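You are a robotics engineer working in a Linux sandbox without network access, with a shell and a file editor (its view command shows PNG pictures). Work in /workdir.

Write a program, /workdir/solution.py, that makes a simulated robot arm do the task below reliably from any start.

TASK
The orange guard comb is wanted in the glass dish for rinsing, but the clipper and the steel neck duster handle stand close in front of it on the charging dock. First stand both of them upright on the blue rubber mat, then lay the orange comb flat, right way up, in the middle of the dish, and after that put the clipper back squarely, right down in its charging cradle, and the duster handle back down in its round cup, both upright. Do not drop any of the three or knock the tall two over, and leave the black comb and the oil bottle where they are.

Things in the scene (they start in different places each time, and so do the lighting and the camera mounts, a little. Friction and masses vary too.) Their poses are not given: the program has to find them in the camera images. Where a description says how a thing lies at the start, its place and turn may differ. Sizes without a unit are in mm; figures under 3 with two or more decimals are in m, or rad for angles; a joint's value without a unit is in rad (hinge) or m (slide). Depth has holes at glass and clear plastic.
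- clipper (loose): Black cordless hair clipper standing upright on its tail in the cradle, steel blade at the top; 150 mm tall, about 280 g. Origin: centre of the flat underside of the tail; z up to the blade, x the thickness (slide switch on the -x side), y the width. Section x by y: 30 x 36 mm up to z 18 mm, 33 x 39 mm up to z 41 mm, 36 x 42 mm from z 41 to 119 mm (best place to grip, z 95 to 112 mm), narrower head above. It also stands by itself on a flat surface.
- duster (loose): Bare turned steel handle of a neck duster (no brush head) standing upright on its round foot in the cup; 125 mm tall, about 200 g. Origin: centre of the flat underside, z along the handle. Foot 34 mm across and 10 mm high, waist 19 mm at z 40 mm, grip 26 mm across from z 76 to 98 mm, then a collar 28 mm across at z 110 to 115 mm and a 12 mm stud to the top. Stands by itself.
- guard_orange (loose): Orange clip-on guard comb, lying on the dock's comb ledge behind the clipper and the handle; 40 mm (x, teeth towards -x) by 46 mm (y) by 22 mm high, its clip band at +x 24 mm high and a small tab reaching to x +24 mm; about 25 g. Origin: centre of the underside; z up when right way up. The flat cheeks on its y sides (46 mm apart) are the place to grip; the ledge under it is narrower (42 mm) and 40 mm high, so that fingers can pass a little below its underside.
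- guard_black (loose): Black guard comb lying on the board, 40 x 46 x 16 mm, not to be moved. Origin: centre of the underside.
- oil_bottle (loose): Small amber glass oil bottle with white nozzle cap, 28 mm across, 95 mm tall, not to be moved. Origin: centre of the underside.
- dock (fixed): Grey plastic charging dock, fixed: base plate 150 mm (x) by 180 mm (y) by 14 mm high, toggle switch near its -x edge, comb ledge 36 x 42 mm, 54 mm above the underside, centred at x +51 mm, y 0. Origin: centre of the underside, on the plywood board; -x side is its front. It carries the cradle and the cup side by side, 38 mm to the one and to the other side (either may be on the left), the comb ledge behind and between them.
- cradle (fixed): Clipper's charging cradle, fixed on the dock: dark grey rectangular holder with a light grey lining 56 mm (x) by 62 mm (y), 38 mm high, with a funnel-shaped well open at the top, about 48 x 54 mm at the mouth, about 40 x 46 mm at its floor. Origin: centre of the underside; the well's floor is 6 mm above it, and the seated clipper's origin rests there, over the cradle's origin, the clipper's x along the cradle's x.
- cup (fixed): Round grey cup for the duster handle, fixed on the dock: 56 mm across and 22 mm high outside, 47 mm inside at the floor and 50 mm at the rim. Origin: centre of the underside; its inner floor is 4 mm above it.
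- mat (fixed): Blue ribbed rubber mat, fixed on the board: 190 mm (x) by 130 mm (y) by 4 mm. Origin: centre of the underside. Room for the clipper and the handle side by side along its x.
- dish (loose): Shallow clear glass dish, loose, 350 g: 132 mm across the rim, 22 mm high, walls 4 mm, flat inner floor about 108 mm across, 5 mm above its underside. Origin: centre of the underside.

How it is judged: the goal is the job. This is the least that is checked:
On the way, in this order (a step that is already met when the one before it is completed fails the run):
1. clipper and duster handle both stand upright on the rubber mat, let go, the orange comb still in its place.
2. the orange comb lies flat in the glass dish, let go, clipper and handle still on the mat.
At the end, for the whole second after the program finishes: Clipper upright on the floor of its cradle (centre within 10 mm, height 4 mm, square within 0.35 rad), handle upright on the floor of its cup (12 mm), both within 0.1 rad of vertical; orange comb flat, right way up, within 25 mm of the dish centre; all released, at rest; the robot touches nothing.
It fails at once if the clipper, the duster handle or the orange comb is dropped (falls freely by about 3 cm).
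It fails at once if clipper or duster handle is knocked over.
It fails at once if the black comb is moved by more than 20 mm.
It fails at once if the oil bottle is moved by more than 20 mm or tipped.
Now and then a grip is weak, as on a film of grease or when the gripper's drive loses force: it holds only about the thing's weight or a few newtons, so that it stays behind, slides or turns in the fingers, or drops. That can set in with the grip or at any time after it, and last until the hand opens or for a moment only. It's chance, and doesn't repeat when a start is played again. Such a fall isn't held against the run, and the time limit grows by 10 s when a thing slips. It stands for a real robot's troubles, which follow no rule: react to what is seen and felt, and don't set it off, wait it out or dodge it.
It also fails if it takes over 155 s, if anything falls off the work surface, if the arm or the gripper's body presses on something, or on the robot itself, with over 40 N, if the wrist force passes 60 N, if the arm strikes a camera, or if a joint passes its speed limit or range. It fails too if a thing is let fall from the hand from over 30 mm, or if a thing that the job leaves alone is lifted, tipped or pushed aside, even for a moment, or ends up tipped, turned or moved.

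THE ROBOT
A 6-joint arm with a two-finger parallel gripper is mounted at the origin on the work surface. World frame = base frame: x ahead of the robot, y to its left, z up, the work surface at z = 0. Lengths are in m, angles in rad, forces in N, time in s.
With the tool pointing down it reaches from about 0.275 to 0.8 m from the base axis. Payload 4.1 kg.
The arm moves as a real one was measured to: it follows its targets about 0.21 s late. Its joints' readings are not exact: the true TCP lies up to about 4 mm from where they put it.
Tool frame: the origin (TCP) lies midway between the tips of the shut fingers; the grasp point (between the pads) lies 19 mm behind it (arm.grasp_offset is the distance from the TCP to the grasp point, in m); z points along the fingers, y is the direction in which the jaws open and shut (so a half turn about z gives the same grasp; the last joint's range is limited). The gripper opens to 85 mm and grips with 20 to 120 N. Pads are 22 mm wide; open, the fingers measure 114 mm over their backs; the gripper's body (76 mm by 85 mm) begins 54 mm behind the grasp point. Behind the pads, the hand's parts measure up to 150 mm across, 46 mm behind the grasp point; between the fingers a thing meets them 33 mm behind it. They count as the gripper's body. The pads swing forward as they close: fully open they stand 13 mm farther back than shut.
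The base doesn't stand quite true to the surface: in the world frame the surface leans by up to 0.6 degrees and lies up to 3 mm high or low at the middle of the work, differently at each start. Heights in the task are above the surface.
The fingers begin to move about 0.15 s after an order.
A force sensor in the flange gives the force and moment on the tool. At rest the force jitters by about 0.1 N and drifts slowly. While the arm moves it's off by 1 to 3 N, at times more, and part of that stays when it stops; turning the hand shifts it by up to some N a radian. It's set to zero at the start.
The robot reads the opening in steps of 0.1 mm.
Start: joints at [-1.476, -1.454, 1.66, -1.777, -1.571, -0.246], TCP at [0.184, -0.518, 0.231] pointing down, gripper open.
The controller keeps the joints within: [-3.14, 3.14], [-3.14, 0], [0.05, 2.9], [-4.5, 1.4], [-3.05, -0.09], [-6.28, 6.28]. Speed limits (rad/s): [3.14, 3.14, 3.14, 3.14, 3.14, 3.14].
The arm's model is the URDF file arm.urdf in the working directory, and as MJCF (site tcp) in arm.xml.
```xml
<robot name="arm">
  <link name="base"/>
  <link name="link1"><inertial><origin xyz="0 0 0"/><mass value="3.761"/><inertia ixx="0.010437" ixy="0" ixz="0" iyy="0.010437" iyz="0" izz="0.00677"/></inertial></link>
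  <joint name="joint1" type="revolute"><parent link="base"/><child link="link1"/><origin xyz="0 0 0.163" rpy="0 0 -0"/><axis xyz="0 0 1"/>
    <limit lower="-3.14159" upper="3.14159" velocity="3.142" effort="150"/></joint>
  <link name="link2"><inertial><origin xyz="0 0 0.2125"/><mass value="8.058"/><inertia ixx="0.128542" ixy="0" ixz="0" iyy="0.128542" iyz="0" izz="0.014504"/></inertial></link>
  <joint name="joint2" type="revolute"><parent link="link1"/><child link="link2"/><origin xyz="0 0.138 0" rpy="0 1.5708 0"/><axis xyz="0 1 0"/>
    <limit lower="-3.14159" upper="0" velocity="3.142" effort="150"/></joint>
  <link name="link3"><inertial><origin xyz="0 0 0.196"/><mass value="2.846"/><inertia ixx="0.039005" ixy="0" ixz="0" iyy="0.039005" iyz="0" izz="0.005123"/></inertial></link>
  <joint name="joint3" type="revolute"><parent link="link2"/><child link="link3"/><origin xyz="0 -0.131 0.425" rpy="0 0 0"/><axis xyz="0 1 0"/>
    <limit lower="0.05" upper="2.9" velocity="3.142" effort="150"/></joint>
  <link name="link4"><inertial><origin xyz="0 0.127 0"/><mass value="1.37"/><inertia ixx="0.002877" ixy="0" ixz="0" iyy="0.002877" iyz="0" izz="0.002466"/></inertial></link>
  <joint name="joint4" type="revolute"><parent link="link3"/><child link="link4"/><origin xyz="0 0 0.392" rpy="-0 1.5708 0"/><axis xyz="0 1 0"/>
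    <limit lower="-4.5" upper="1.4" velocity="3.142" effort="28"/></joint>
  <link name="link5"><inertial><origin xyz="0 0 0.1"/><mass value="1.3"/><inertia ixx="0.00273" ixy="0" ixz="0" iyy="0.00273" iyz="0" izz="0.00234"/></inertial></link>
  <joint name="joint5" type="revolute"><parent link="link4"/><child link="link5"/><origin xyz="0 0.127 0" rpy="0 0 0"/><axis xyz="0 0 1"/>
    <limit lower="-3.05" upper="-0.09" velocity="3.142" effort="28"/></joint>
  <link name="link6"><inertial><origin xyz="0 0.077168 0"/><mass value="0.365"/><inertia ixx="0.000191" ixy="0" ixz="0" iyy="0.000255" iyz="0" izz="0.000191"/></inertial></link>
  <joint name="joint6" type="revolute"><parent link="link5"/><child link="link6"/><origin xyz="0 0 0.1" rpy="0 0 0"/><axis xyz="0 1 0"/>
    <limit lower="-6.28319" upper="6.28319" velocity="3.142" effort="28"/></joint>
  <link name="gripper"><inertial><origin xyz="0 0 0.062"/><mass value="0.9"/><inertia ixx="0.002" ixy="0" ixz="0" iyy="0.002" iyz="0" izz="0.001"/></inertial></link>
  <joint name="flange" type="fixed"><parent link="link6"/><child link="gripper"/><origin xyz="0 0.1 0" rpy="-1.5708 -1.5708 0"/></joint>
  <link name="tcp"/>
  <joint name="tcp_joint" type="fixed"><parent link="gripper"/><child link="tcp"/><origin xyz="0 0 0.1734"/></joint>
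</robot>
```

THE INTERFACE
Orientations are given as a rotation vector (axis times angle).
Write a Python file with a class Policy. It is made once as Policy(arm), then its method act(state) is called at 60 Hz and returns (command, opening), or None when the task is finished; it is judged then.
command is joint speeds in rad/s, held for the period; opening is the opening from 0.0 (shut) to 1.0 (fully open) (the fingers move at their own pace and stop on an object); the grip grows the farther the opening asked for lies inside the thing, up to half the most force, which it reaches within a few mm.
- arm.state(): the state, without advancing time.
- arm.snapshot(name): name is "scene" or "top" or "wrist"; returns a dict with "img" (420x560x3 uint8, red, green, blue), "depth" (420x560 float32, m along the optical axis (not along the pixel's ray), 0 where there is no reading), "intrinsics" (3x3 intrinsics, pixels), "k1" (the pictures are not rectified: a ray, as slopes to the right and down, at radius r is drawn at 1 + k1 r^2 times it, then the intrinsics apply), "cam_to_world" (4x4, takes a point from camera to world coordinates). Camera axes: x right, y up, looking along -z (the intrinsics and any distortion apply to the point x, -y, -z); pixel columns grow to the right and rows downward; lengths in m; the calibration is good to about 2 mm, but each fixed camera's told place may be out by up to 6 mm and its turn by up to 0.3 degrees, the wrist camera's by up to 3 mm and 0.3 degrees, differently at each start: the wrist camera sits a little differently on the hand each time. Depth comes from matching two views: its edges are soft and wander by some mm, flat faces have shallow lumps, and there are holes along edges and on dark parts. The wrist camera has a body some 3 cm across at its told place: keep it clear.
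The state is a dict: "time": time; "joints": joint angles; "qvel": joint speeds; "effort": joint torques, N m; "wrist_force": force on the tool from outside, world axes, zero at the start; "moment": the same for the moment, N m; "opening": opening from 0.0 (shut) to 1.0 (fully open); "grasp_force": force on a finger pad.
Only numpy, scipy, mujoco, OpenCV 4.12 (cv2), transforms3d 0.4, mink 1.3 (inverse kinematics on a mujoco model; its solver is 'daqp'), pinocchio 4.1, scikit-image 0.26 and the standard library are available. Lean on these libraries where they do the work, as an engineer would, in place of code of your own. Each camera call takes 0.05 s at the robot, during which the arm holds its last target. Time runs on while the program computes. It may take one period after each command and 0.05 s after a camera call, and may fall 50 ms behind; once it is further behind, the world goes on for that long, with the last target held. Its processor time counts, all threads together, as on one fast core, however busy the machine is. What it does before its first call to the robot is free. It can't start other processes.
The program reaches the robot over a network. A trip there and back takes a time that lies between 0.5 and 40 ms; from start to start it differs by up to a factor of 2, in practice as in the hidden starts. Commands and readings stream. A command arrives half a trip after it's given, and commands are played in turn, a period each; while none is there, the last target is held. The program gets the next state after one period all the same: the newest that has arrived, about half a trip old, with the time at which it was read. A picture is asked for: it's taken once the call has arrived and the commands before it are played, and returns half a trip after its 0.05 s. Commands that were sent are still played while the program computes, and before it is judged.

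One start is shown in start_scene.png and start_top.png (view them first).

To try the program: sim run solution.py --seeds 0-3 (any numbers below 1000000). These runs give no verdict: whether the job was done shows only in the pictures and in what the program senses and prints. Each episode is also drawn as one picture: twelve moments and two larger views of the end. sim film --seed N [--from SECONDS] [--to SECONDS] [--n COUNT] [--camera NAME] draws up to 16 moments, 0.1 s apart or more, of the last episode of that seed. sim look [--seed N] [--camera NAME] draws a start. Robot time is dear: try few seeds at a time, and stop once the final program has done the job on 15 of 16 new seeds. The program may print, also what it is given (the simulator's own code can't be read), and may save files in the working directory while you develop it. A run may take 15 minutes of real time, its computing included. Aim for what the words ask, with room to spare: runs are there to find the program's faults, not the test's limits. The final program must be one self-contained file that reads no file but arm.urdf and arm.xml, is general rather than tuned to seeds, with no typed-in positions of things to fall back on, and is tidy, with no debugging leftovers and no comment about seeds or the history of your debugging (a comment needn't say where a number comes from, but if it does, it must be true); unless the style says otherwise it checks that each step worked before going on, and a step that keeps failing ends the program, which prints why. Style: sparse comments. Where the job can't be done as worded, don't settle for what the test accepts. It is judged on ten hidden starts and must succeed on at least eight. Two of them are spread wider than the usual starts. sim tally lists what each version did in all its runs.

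```bash
cd /workdir; ls -la; cat arm.xml; sim --help; nproc
```

View /workdir/start_scene.png

View /workdir/start_top.png

```text
total 668
drwxr-xr-x  3 agent agent   4096 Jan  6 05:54 .
drwxr-xr-x 23 root  root    4096 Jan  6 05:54 ..
-rw-r--r--  1 agent agent   2853 Jan  1  1970 arm.urdf
-rw-r--r--  1 agent agent   1908 Jan  1  1970 arm.xml
drwxr-xr-x  2 agent agent   4096 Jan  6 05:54 pics
-rw-r--r--  1 agent agent 327346 Jan  1  1970 start_scene.png
-rw-r--r--  1 agent agent 333447 Jan  1  1970 start_top.png
<mujoco model="arm">
  <compiler angle="radian" eulerseq="XYZ"/>
  <worldbody>
    <body name="link1" pos="0 0 0.163" euler="0 0 -0">
      <joint name="joint1" axis="0 0 1" range="-3.14159 3.14159" armature="2.92"/>
      <inertial pos="0 0 0" mass="3.761" fullinertia="0.010437 0.010437 0.00677 0 0 0"/>
      <body name="link2" pos="0 0.138 0" euler="0 1.5708 0">
        <joint name="joint2" axis="0 1 0" range="-3.14159 0" armature="2.92"/>
        <inertial pos="0 0 0.2125" mass="8.058" fullinertia="0.128542 0.128542 0.014504 0 0 0"/>
        <body name="link3" pos="0 -0.131 0.425" euler="0 0 0">
          <joint name="joint3" axis="0 1 0" range="0.05 2.9" armature="2.59"/>
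          <inertial pos="0 0 0.196" mass="2.846" fullinertia="0.039005 0.039005 0.005123 0 0 0"/>
          <body name="link4" pos="0 0 0.392" euler="-0 1.5708 0">
            <joint name="joint4" axis="0 1 0" range="-4.5 1.4" armature="0.302"/>
            <inertial pos="0 0.127 0" mass="1.37" fullinertia="0.002877 0.002877 0.002466 0 0 0"/>
            <body name="link5" pos="0 0.127 0" euler="0 0 0">
              <joint name="joint5" axis="0 0 1" range="-3.05 -0.09" armature="0.297"/>
              <inertial pos="0 0 0.1" mass="1.3" fullinertia="0.00273 0.00273 0.00234 0 0 0"/>
              <body name="link6" pos="0 0 0.1" euler="0 0 0">
                <joint name="joint6" axis="0 1 0" range="-6.28319 6.28319" armature="0.292"/>
                <inertial pos="0 0.077168 0" mass="0.365" fullinertia="0.000191 0.000255 0.000191 0 0 0"/>
                <body name="gripper" pos="0 0.1 0" euler="-1.5708 -1.5708 0">
                  <inertial pos="0 0 0.062" mass="0.9" diaginertia="0.002 0.002 0.001"/>
                  <site name="tcp" pos="0 0 0.1734"/>
                </body>
              </body>
            </body>
          </body>
        </body>
      </body>
    </body>
  </worldbody>
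</mujoco>usage: sim [-h] {run,look,film,tally} ...

positional arguments:
  {run,look,film,tally}

options:
  -h, --help            show this help message and exit
4
```

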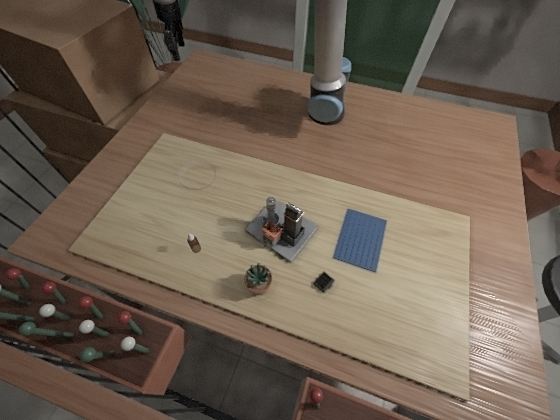

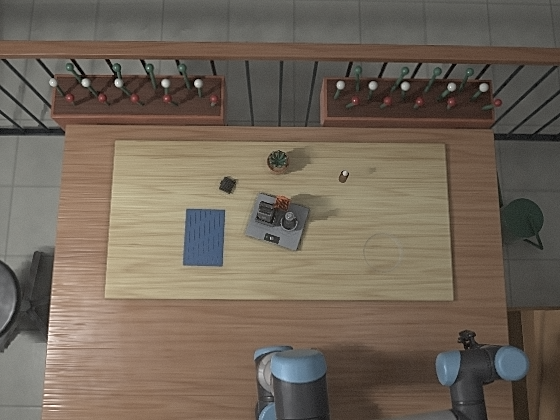

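```bash
cd /workdir; sim run -h; sim look -h; sim film -h; sim tally; ls pics; for s in 1 2 3 4 5 6; do sim look --seed $s --camera top; done; sim look --seed 1 --camera wrist; ls pics; python -c "import matplotlib, PIL; print('ok')"
```

```text
usage: sim run [-h] [--seeds SEEDS] [--film] program

positional arguments:
  program

options:
  -h, --help     show this help message and exit
  --seeds SEEDS
  --film
usage: sim look [-h] [--seed SEED] [--camera CAMERA]

options:
  -h, --help       show this help message and exit
  --seed SEED
  --camera CAMERA
usage: sim film [-h] [--seed SEED] [--from START] [--to STOP] [--n N]
                [--camera CAMERA]

options:
  -h, --help       show this help message and exit
  --seed SEED
  --from START
  --to STOP
  --n N
  --camera CAMERA
no runs yet
picture: /workdir/pics/look_1.png
picture: /workdir/pics/look_2.png
picture: /workdir/pics/look_3.png
picture: /workdir/pics/look_4.png
picture: /workdir/pics/look_5.png
picture: /workdir/pics/look_6.png
picture: /workdir/pics/look_7.png
look_1.png
look_2.png
look_3.png
look_4.png
look_5.png
look_6.png
look_7.png
Traceback (most recent call last):
  File "<string>", line 1, in <module>
    import matplotlib, PIL; print('ok')
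    ^^^^^^^^^^^^^^^^^^^^^^
ModuleNotFoundError: No module named 'matplotlib'
```

```bash
cd /workdir; python -c "
import cv2,numpy as np
ims=[cv2.imread(f'pics/look_{i}.png') for i in range(1,8)]
print([i.shape for i in ims])
cv2.imwrite('m.png',np.vstack([np.hstack(ims[:3]),np.hstack(ims[3:6])]))"
```

View /workdir/m.png

View /workdir/pics/look_7.png

```text
[(420, 560, 3), (420, 560, 3), (420, 560, 3), (420, 560, 3), (420, 560, 3), (420, 560, 3), (420, 560, 3)]
```

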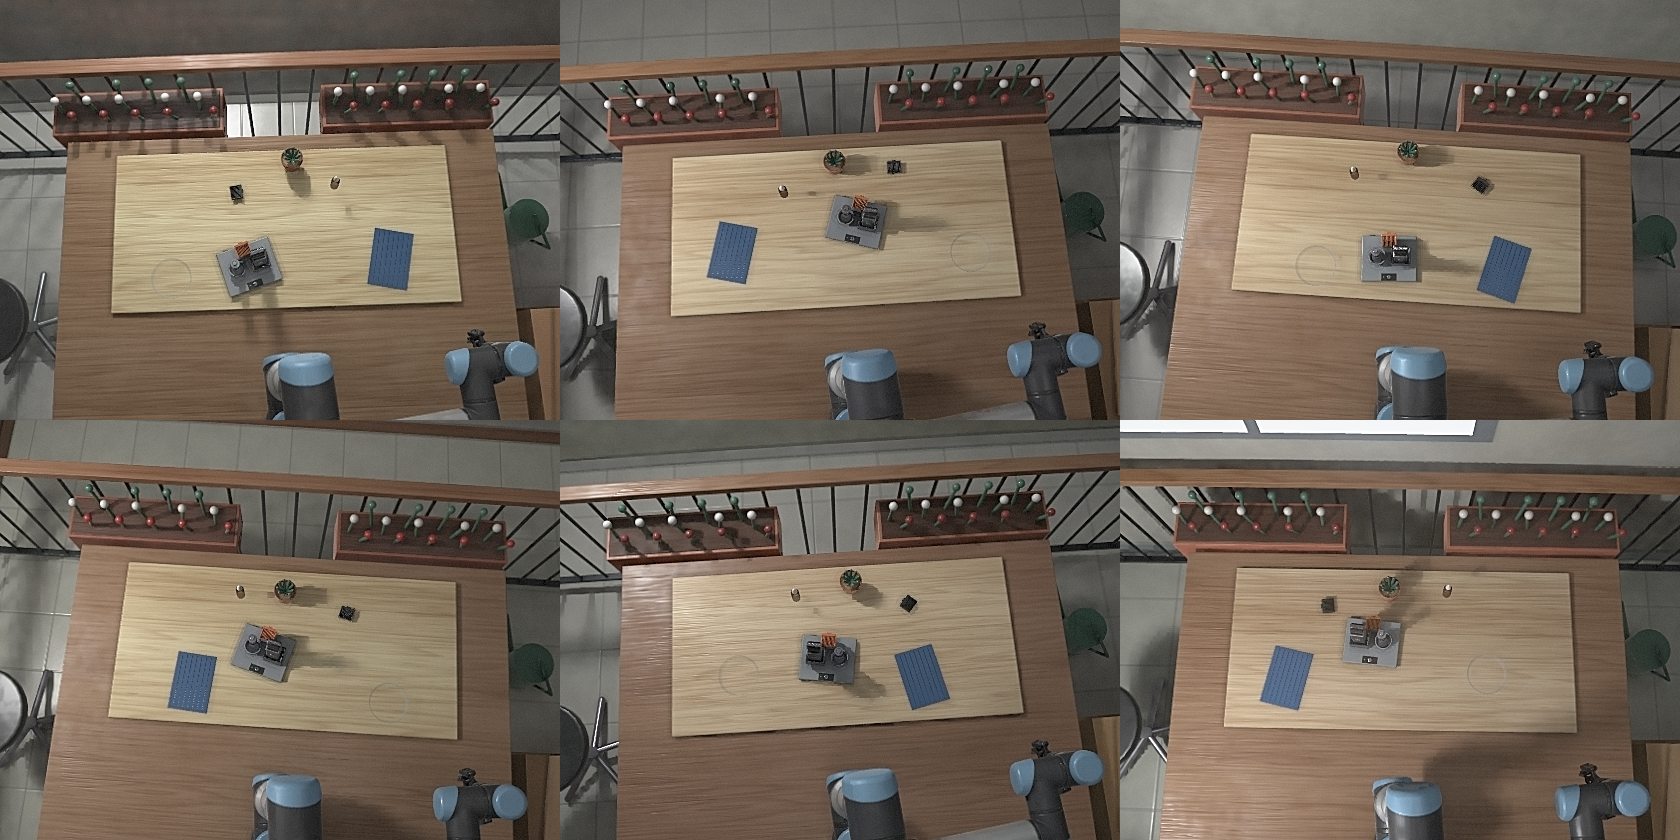

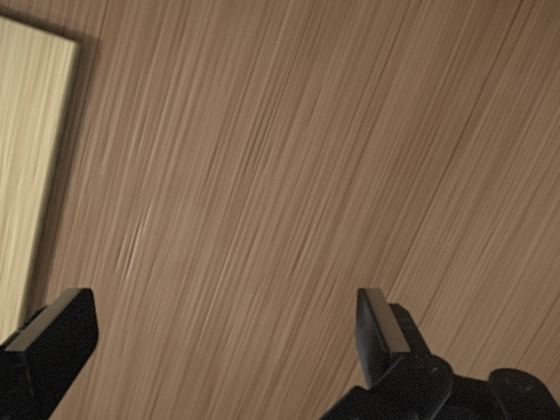

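```bash
cd /workdir; mkdir -p d; cat > p0.py <<'E'
import numpy as np, pickle, time, mujoco
class Policy:
    def __init__(s,arm):
        s.arm=arm; print([a for a in dir(arm) if a[0]!='_'], arm.grasp_offset)
    def act(s,st):
        d={n:s.arm.snapshot(n) for n in('top','scene','wrist')}
        d['st']=st
        pickle.dump(d,open(f'd/s_{time.time():.3f}.pk','wb'))
        np.set_printoptions(precision=4,suppress=True)
        print(st)
        for n in('top','scene','wrist'): print(n,d[n]['cam_to_world'],d[n]['intrinsics'],d[n]['k1'],d[n].keys())
        return None
E
sim run p0.py --seeds 0-2; ls d
```

```text
seed 0: ran (1.47 s)
  peaks (forces smoothed over 0.04 s; joint_speed as a share of its limit): {'wrist_N': 0.02, 'joint_speed': 0.0}
  printed:
    ['Unreachable', 'grasp_offset', 'snapshot', 'state'] 0.0187
    {'time': 0.0, 'joints': array([-1.4761, -1.4535,  1.66  , -1.7773, -1.5708, -0.2461]), 'qvel': array([ 0.0007, -0.0004, -0.0021, -0.0007, -0.0018, -0.0001]), 'effort': array([ -0.0871, -27.7357, -22.7371,  -2.5403,   0.0016,   0.0035]), 'wrist_force': array([0., 0., 0.]), 'moment': array([-0.    , -0.0004,  0.0003]), 'grasp_force': 0.0, 'opening': 0.9998360655737705}
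    top [[-0.0183  0.9742 -0.2252  0.2362]
     [-0.9998 -0.0196 -0.0035 -0.0069]
     [-0.0078  0.225   0.9743  1.7769]
     [ 0.      0.      0.      1.    ]] [[547.631    0.     281.5499]
     [  0.     547.631  218.4521]
     [  0.       0.       1.    ]] -0.034372114861586756 dict_keys(['img', 'depth', 'intrinsics', 'k1', 'cam_to_world'])
    scene [[-0.316  -0.8305  0.4587  1.0299]
     [ 0.9487 -0.2826  0.1418  0.1426]
     [ 0.0119  0.4799  0.8772  0.8634]
     [ 0.      0.      0.      1.    ]] [[296.1222   0.     276.7489]
     [  0.     296.1222 213.5913]
     [  0.       0.       1.    ]] 0.020683428376664707 dict_keys(['img', 'depth', 'intrinsics', 'k1', 'cam_to_world'])
    wrist [[-0.9423  0.3207  0.0957  0.1927]
     [-0.3346 -0.903  -0.2694 -0.5918]
     [ 0.0001 -0.2859  0.9583  0.3735]
     [ 0.      0.      0.      1.    ]] [[443.4902   0.     279.6134]
     [  0.     443.4902 208.4515]
     [  0.       0.       1.    ]] -0.04557596263664024 dict_keys(['img', 'depth', 'intrinsics', 'k1', 'cam_to_world'])
seed 1: ran (1.47 s)
  peaks (forces smoothed over 0.04 s; joint_speed as a share of its limit): {'wrist_N': 0.02, 'joint_speed': 0.0}
  printed:
    ['Unreachable', 'grasp_offset', 'snapshot', 'state'] 0.0187
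    {'time': 0.0, 'joints': array([-1.4761, -1.4535,  1.66  , -1.7773, -1.5708, -0.2461]), 'qvel': array([-0.0004,  0.0003, -0.001 , -0.0003,  0.0016,  0.0011]), 'effort': array([  0.2433, -27.9547, -22.7022,  -2.5304,   0.0252,   0.0081]), 'wrist_force': array([0., 0., 0.]), 'moment': array([0.0048, 0.0032, 0.0018]), 'grasp_force': 0.0, 'opening': 0.9998360655737705}
    top [[-0.0323  0.9745 -0.2219  0.2333]
     [-0.9994 -0.0335 -0.0017  0.0145]
     [-0.0091  0.2217  0.9751  1.7985]
     [ 0.      0.      0.      1.    ]] [[547.631    0.     281.5499]
     [  0.     547.631  218.4521]
     [  0.       0.       1.    ]] -0.034372114861586756 dict_keys(['img', 'depth', 'intrinsics', 'k1', 'cam_to_world'])
    scene [[-0.2469 -0.8398  0.4836  1.0393]
     [ 0.969  -0.2177  0.1166  0.1264]
     [ 0.0073  0.4974  0.8675  0.8181]
     [ 0.      0.      0.      1.    ]] [[296.1222   0.     276.7489]
     [  0.     296.1222 213.5913]
     [  0.       0.       1.    ]] 0.020683428376664707 dict_keys(['img', 'depth', 'intrinsics', 'k1', 'cam_to_world'])
    wrist [[-0.9423  0.3207  0.0957  0.1927]
     [-0.3346 -0.903  -0.2694 -0.5918]
     [ 0.0001 -0.2859  0.9583  0.3735]
     [ 0.      0.      0.      1.    ]] [[443.4902   0.     279.6134]
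     [  0.     443.4902 208.4515]
     [  0.       0.       1.    ]] -0.04557596263664024 dict_keys(['img', 'depth', 'intrinsics', 'k1', 'cam_to_world'])
seed 2: ran (1.47 s)
  peaks (forces smoothed over 0.04 s; joint_speed as a share of its limit): {'wrist_N': 0.02, 'joint_speed': 0.0}
  printed:
    ['Unreachable', 'grasp_offset', 'snapshot', 'state'] 0.0187
    {'time': 0.0, 'joints': array([-1.4761, -1.4535,  1.66  , -1.7773, -1.5708, -0.2461]), 'qvel': array([-0.0003, -0.0004,  0.001 ,  0.0004,  0.0013, -0.0013]), 'effort': array([ -0.1642, -27.7081, -22.7446,  -2.5424,  -0.001 ,  -0.0062]), 'wrist_force': array([0., 0., 0.]), 'moment': array([-0.0001,  0.0007,  0.0005]), 'grasp_force': 0.0, 'opening': 0.9998360655737705}
    top [[-0.0584  0.9714 -0.2302  0.2267]
     [-0.9983 -0.0578  0.0093  0.018 ]
     [-0.0042  0.2304  0.9731  1.7994]
     [ 0.      0.      0.      1.    ]] [[547.631    0.     281.5499]
     [  0.     547.631  218.4521]
     [  0.       0.       1.    ]] -0.034372114861586756 dict_keys(['img', 'depth', 'intrinsics', 'k1', 'cam_to_world'])
    scene [[-0.3256 -0.8247  0.4625  1.0476]
     [ 0.9455 -0.2821  0.1626  0.1477]
     [-0.0037  0.4903  0.8716  0.847 ]
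     [ 0.      0.      0.      1.    ]] [[296.1222   0.     276.7489]
     [  0.     296.1222 213.5913]
     [  0.       0.       1.    ]] 0.020683428376664707 dict_keys(['img', 'depth', 'intrinsics', 'k1', 'cam_to_world'])
    wrist [[-0.9423  0.3207  0.0957  0.1927]
     [-0.3346 -0.903  -0.2694 -0.5918]
     [ 0.0001 -0.2859  0.9583  0.3735]
     [ 0.      0.      0.      1.    ]] [[443.4902   0.     279.6134]
     [  0.     443.4902 208.4515]
     [  0.       0.       1.    ]] -0.04557596263664024 dict_keys(['img', 'depth', 'intrinsics', 'k1', 'cam_to_world'])
3 run
s_1799214982.281.pk
s_1799214982.357.pk
s_1799214984.175.pk
```

```bash
cd /workdir; cat > v.py <<'E'
import numpy as np, pickle, glob, cv2, mujoco
np.set_printoptions(precision=4,suppress=True)
def cloud(s):
    K=s['intrinsics'];v,u=np.mgrid[:420,:560]
    x=(u-K[0,2])/K[0,0];y=(v-K[1,2])/K[1,1];a,b=x,y
    for _ in range(5):
        f=1+s['k1']*(a*a+b*b);a=x/f;b=y/f
    d=s['depth'];P=np.stack([a*d,-b*d,-d],-1);T=s['cam_to_world']
    return P@T[:3,:3].T+T[:3,3]
def hm(s,lo=-.01,hi=.2):
    z=cloud(s)[...,2]
    im=cv2.applyColorMap(np.uint8(np.clip((z-lo)/(hi-lo),0,1)*255),cv2.COLORMAP_TURBO);im[s['depth']==0]=255
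    return im
E
python -c "
from v import *
rows=[]
for f in sorted(glob.glob('d/s_*'))[::2]:
    d=pickle.load(open(f,'rb'))
    for n in('top','scene'):
        s=d[n];rows.append(cv2.resize(np.hstack([s['img'][110:330,80:480,::-1],hm(s)[110:330,80:480]]),None,fx=2,fy=2,interpolation=0))
cv2.imwrite('m.png',np.vstack(rows))
m=mujoco.MjModel.from_xml_path('arm.xml');D=mujoco.MjData(m);D.qpos[:]=d['st']['joints'];mujoco.mj_kinematics(m,D)
T=np.eye(4);T[:3,:3]=D.site_xmat[0].reshape(3,3);T[:3,3]=D.site_xpos[0];print(T,np.linalg.inv(T)@d['wrist']['cam_to_world'])
P=cloud(d['top']);print(np.median(P[260:290,150:400,2]),np.median(P[320:335,150:400,2]))
"
```

View /workdir/m.png

```text
[[ 0.3342 -0.9425 -0.      0.1838]
 [-0.9425 -0.3342  0.     -0.5183]
 [-0.      0.     -1.      0.2313]
 [ 0.      0.      0.      1.    ]] [[ 0.0004  0.9583  0.2858  0.0722]
 [ 1.     -0.0004 -0.0002  0.0162]
 [-0.0001  0.2858 -0.9583 -0.1422]
 [ 0.      0.      0.      1.    ]]
0.012026000600500963 -0.0006909174131390916
```

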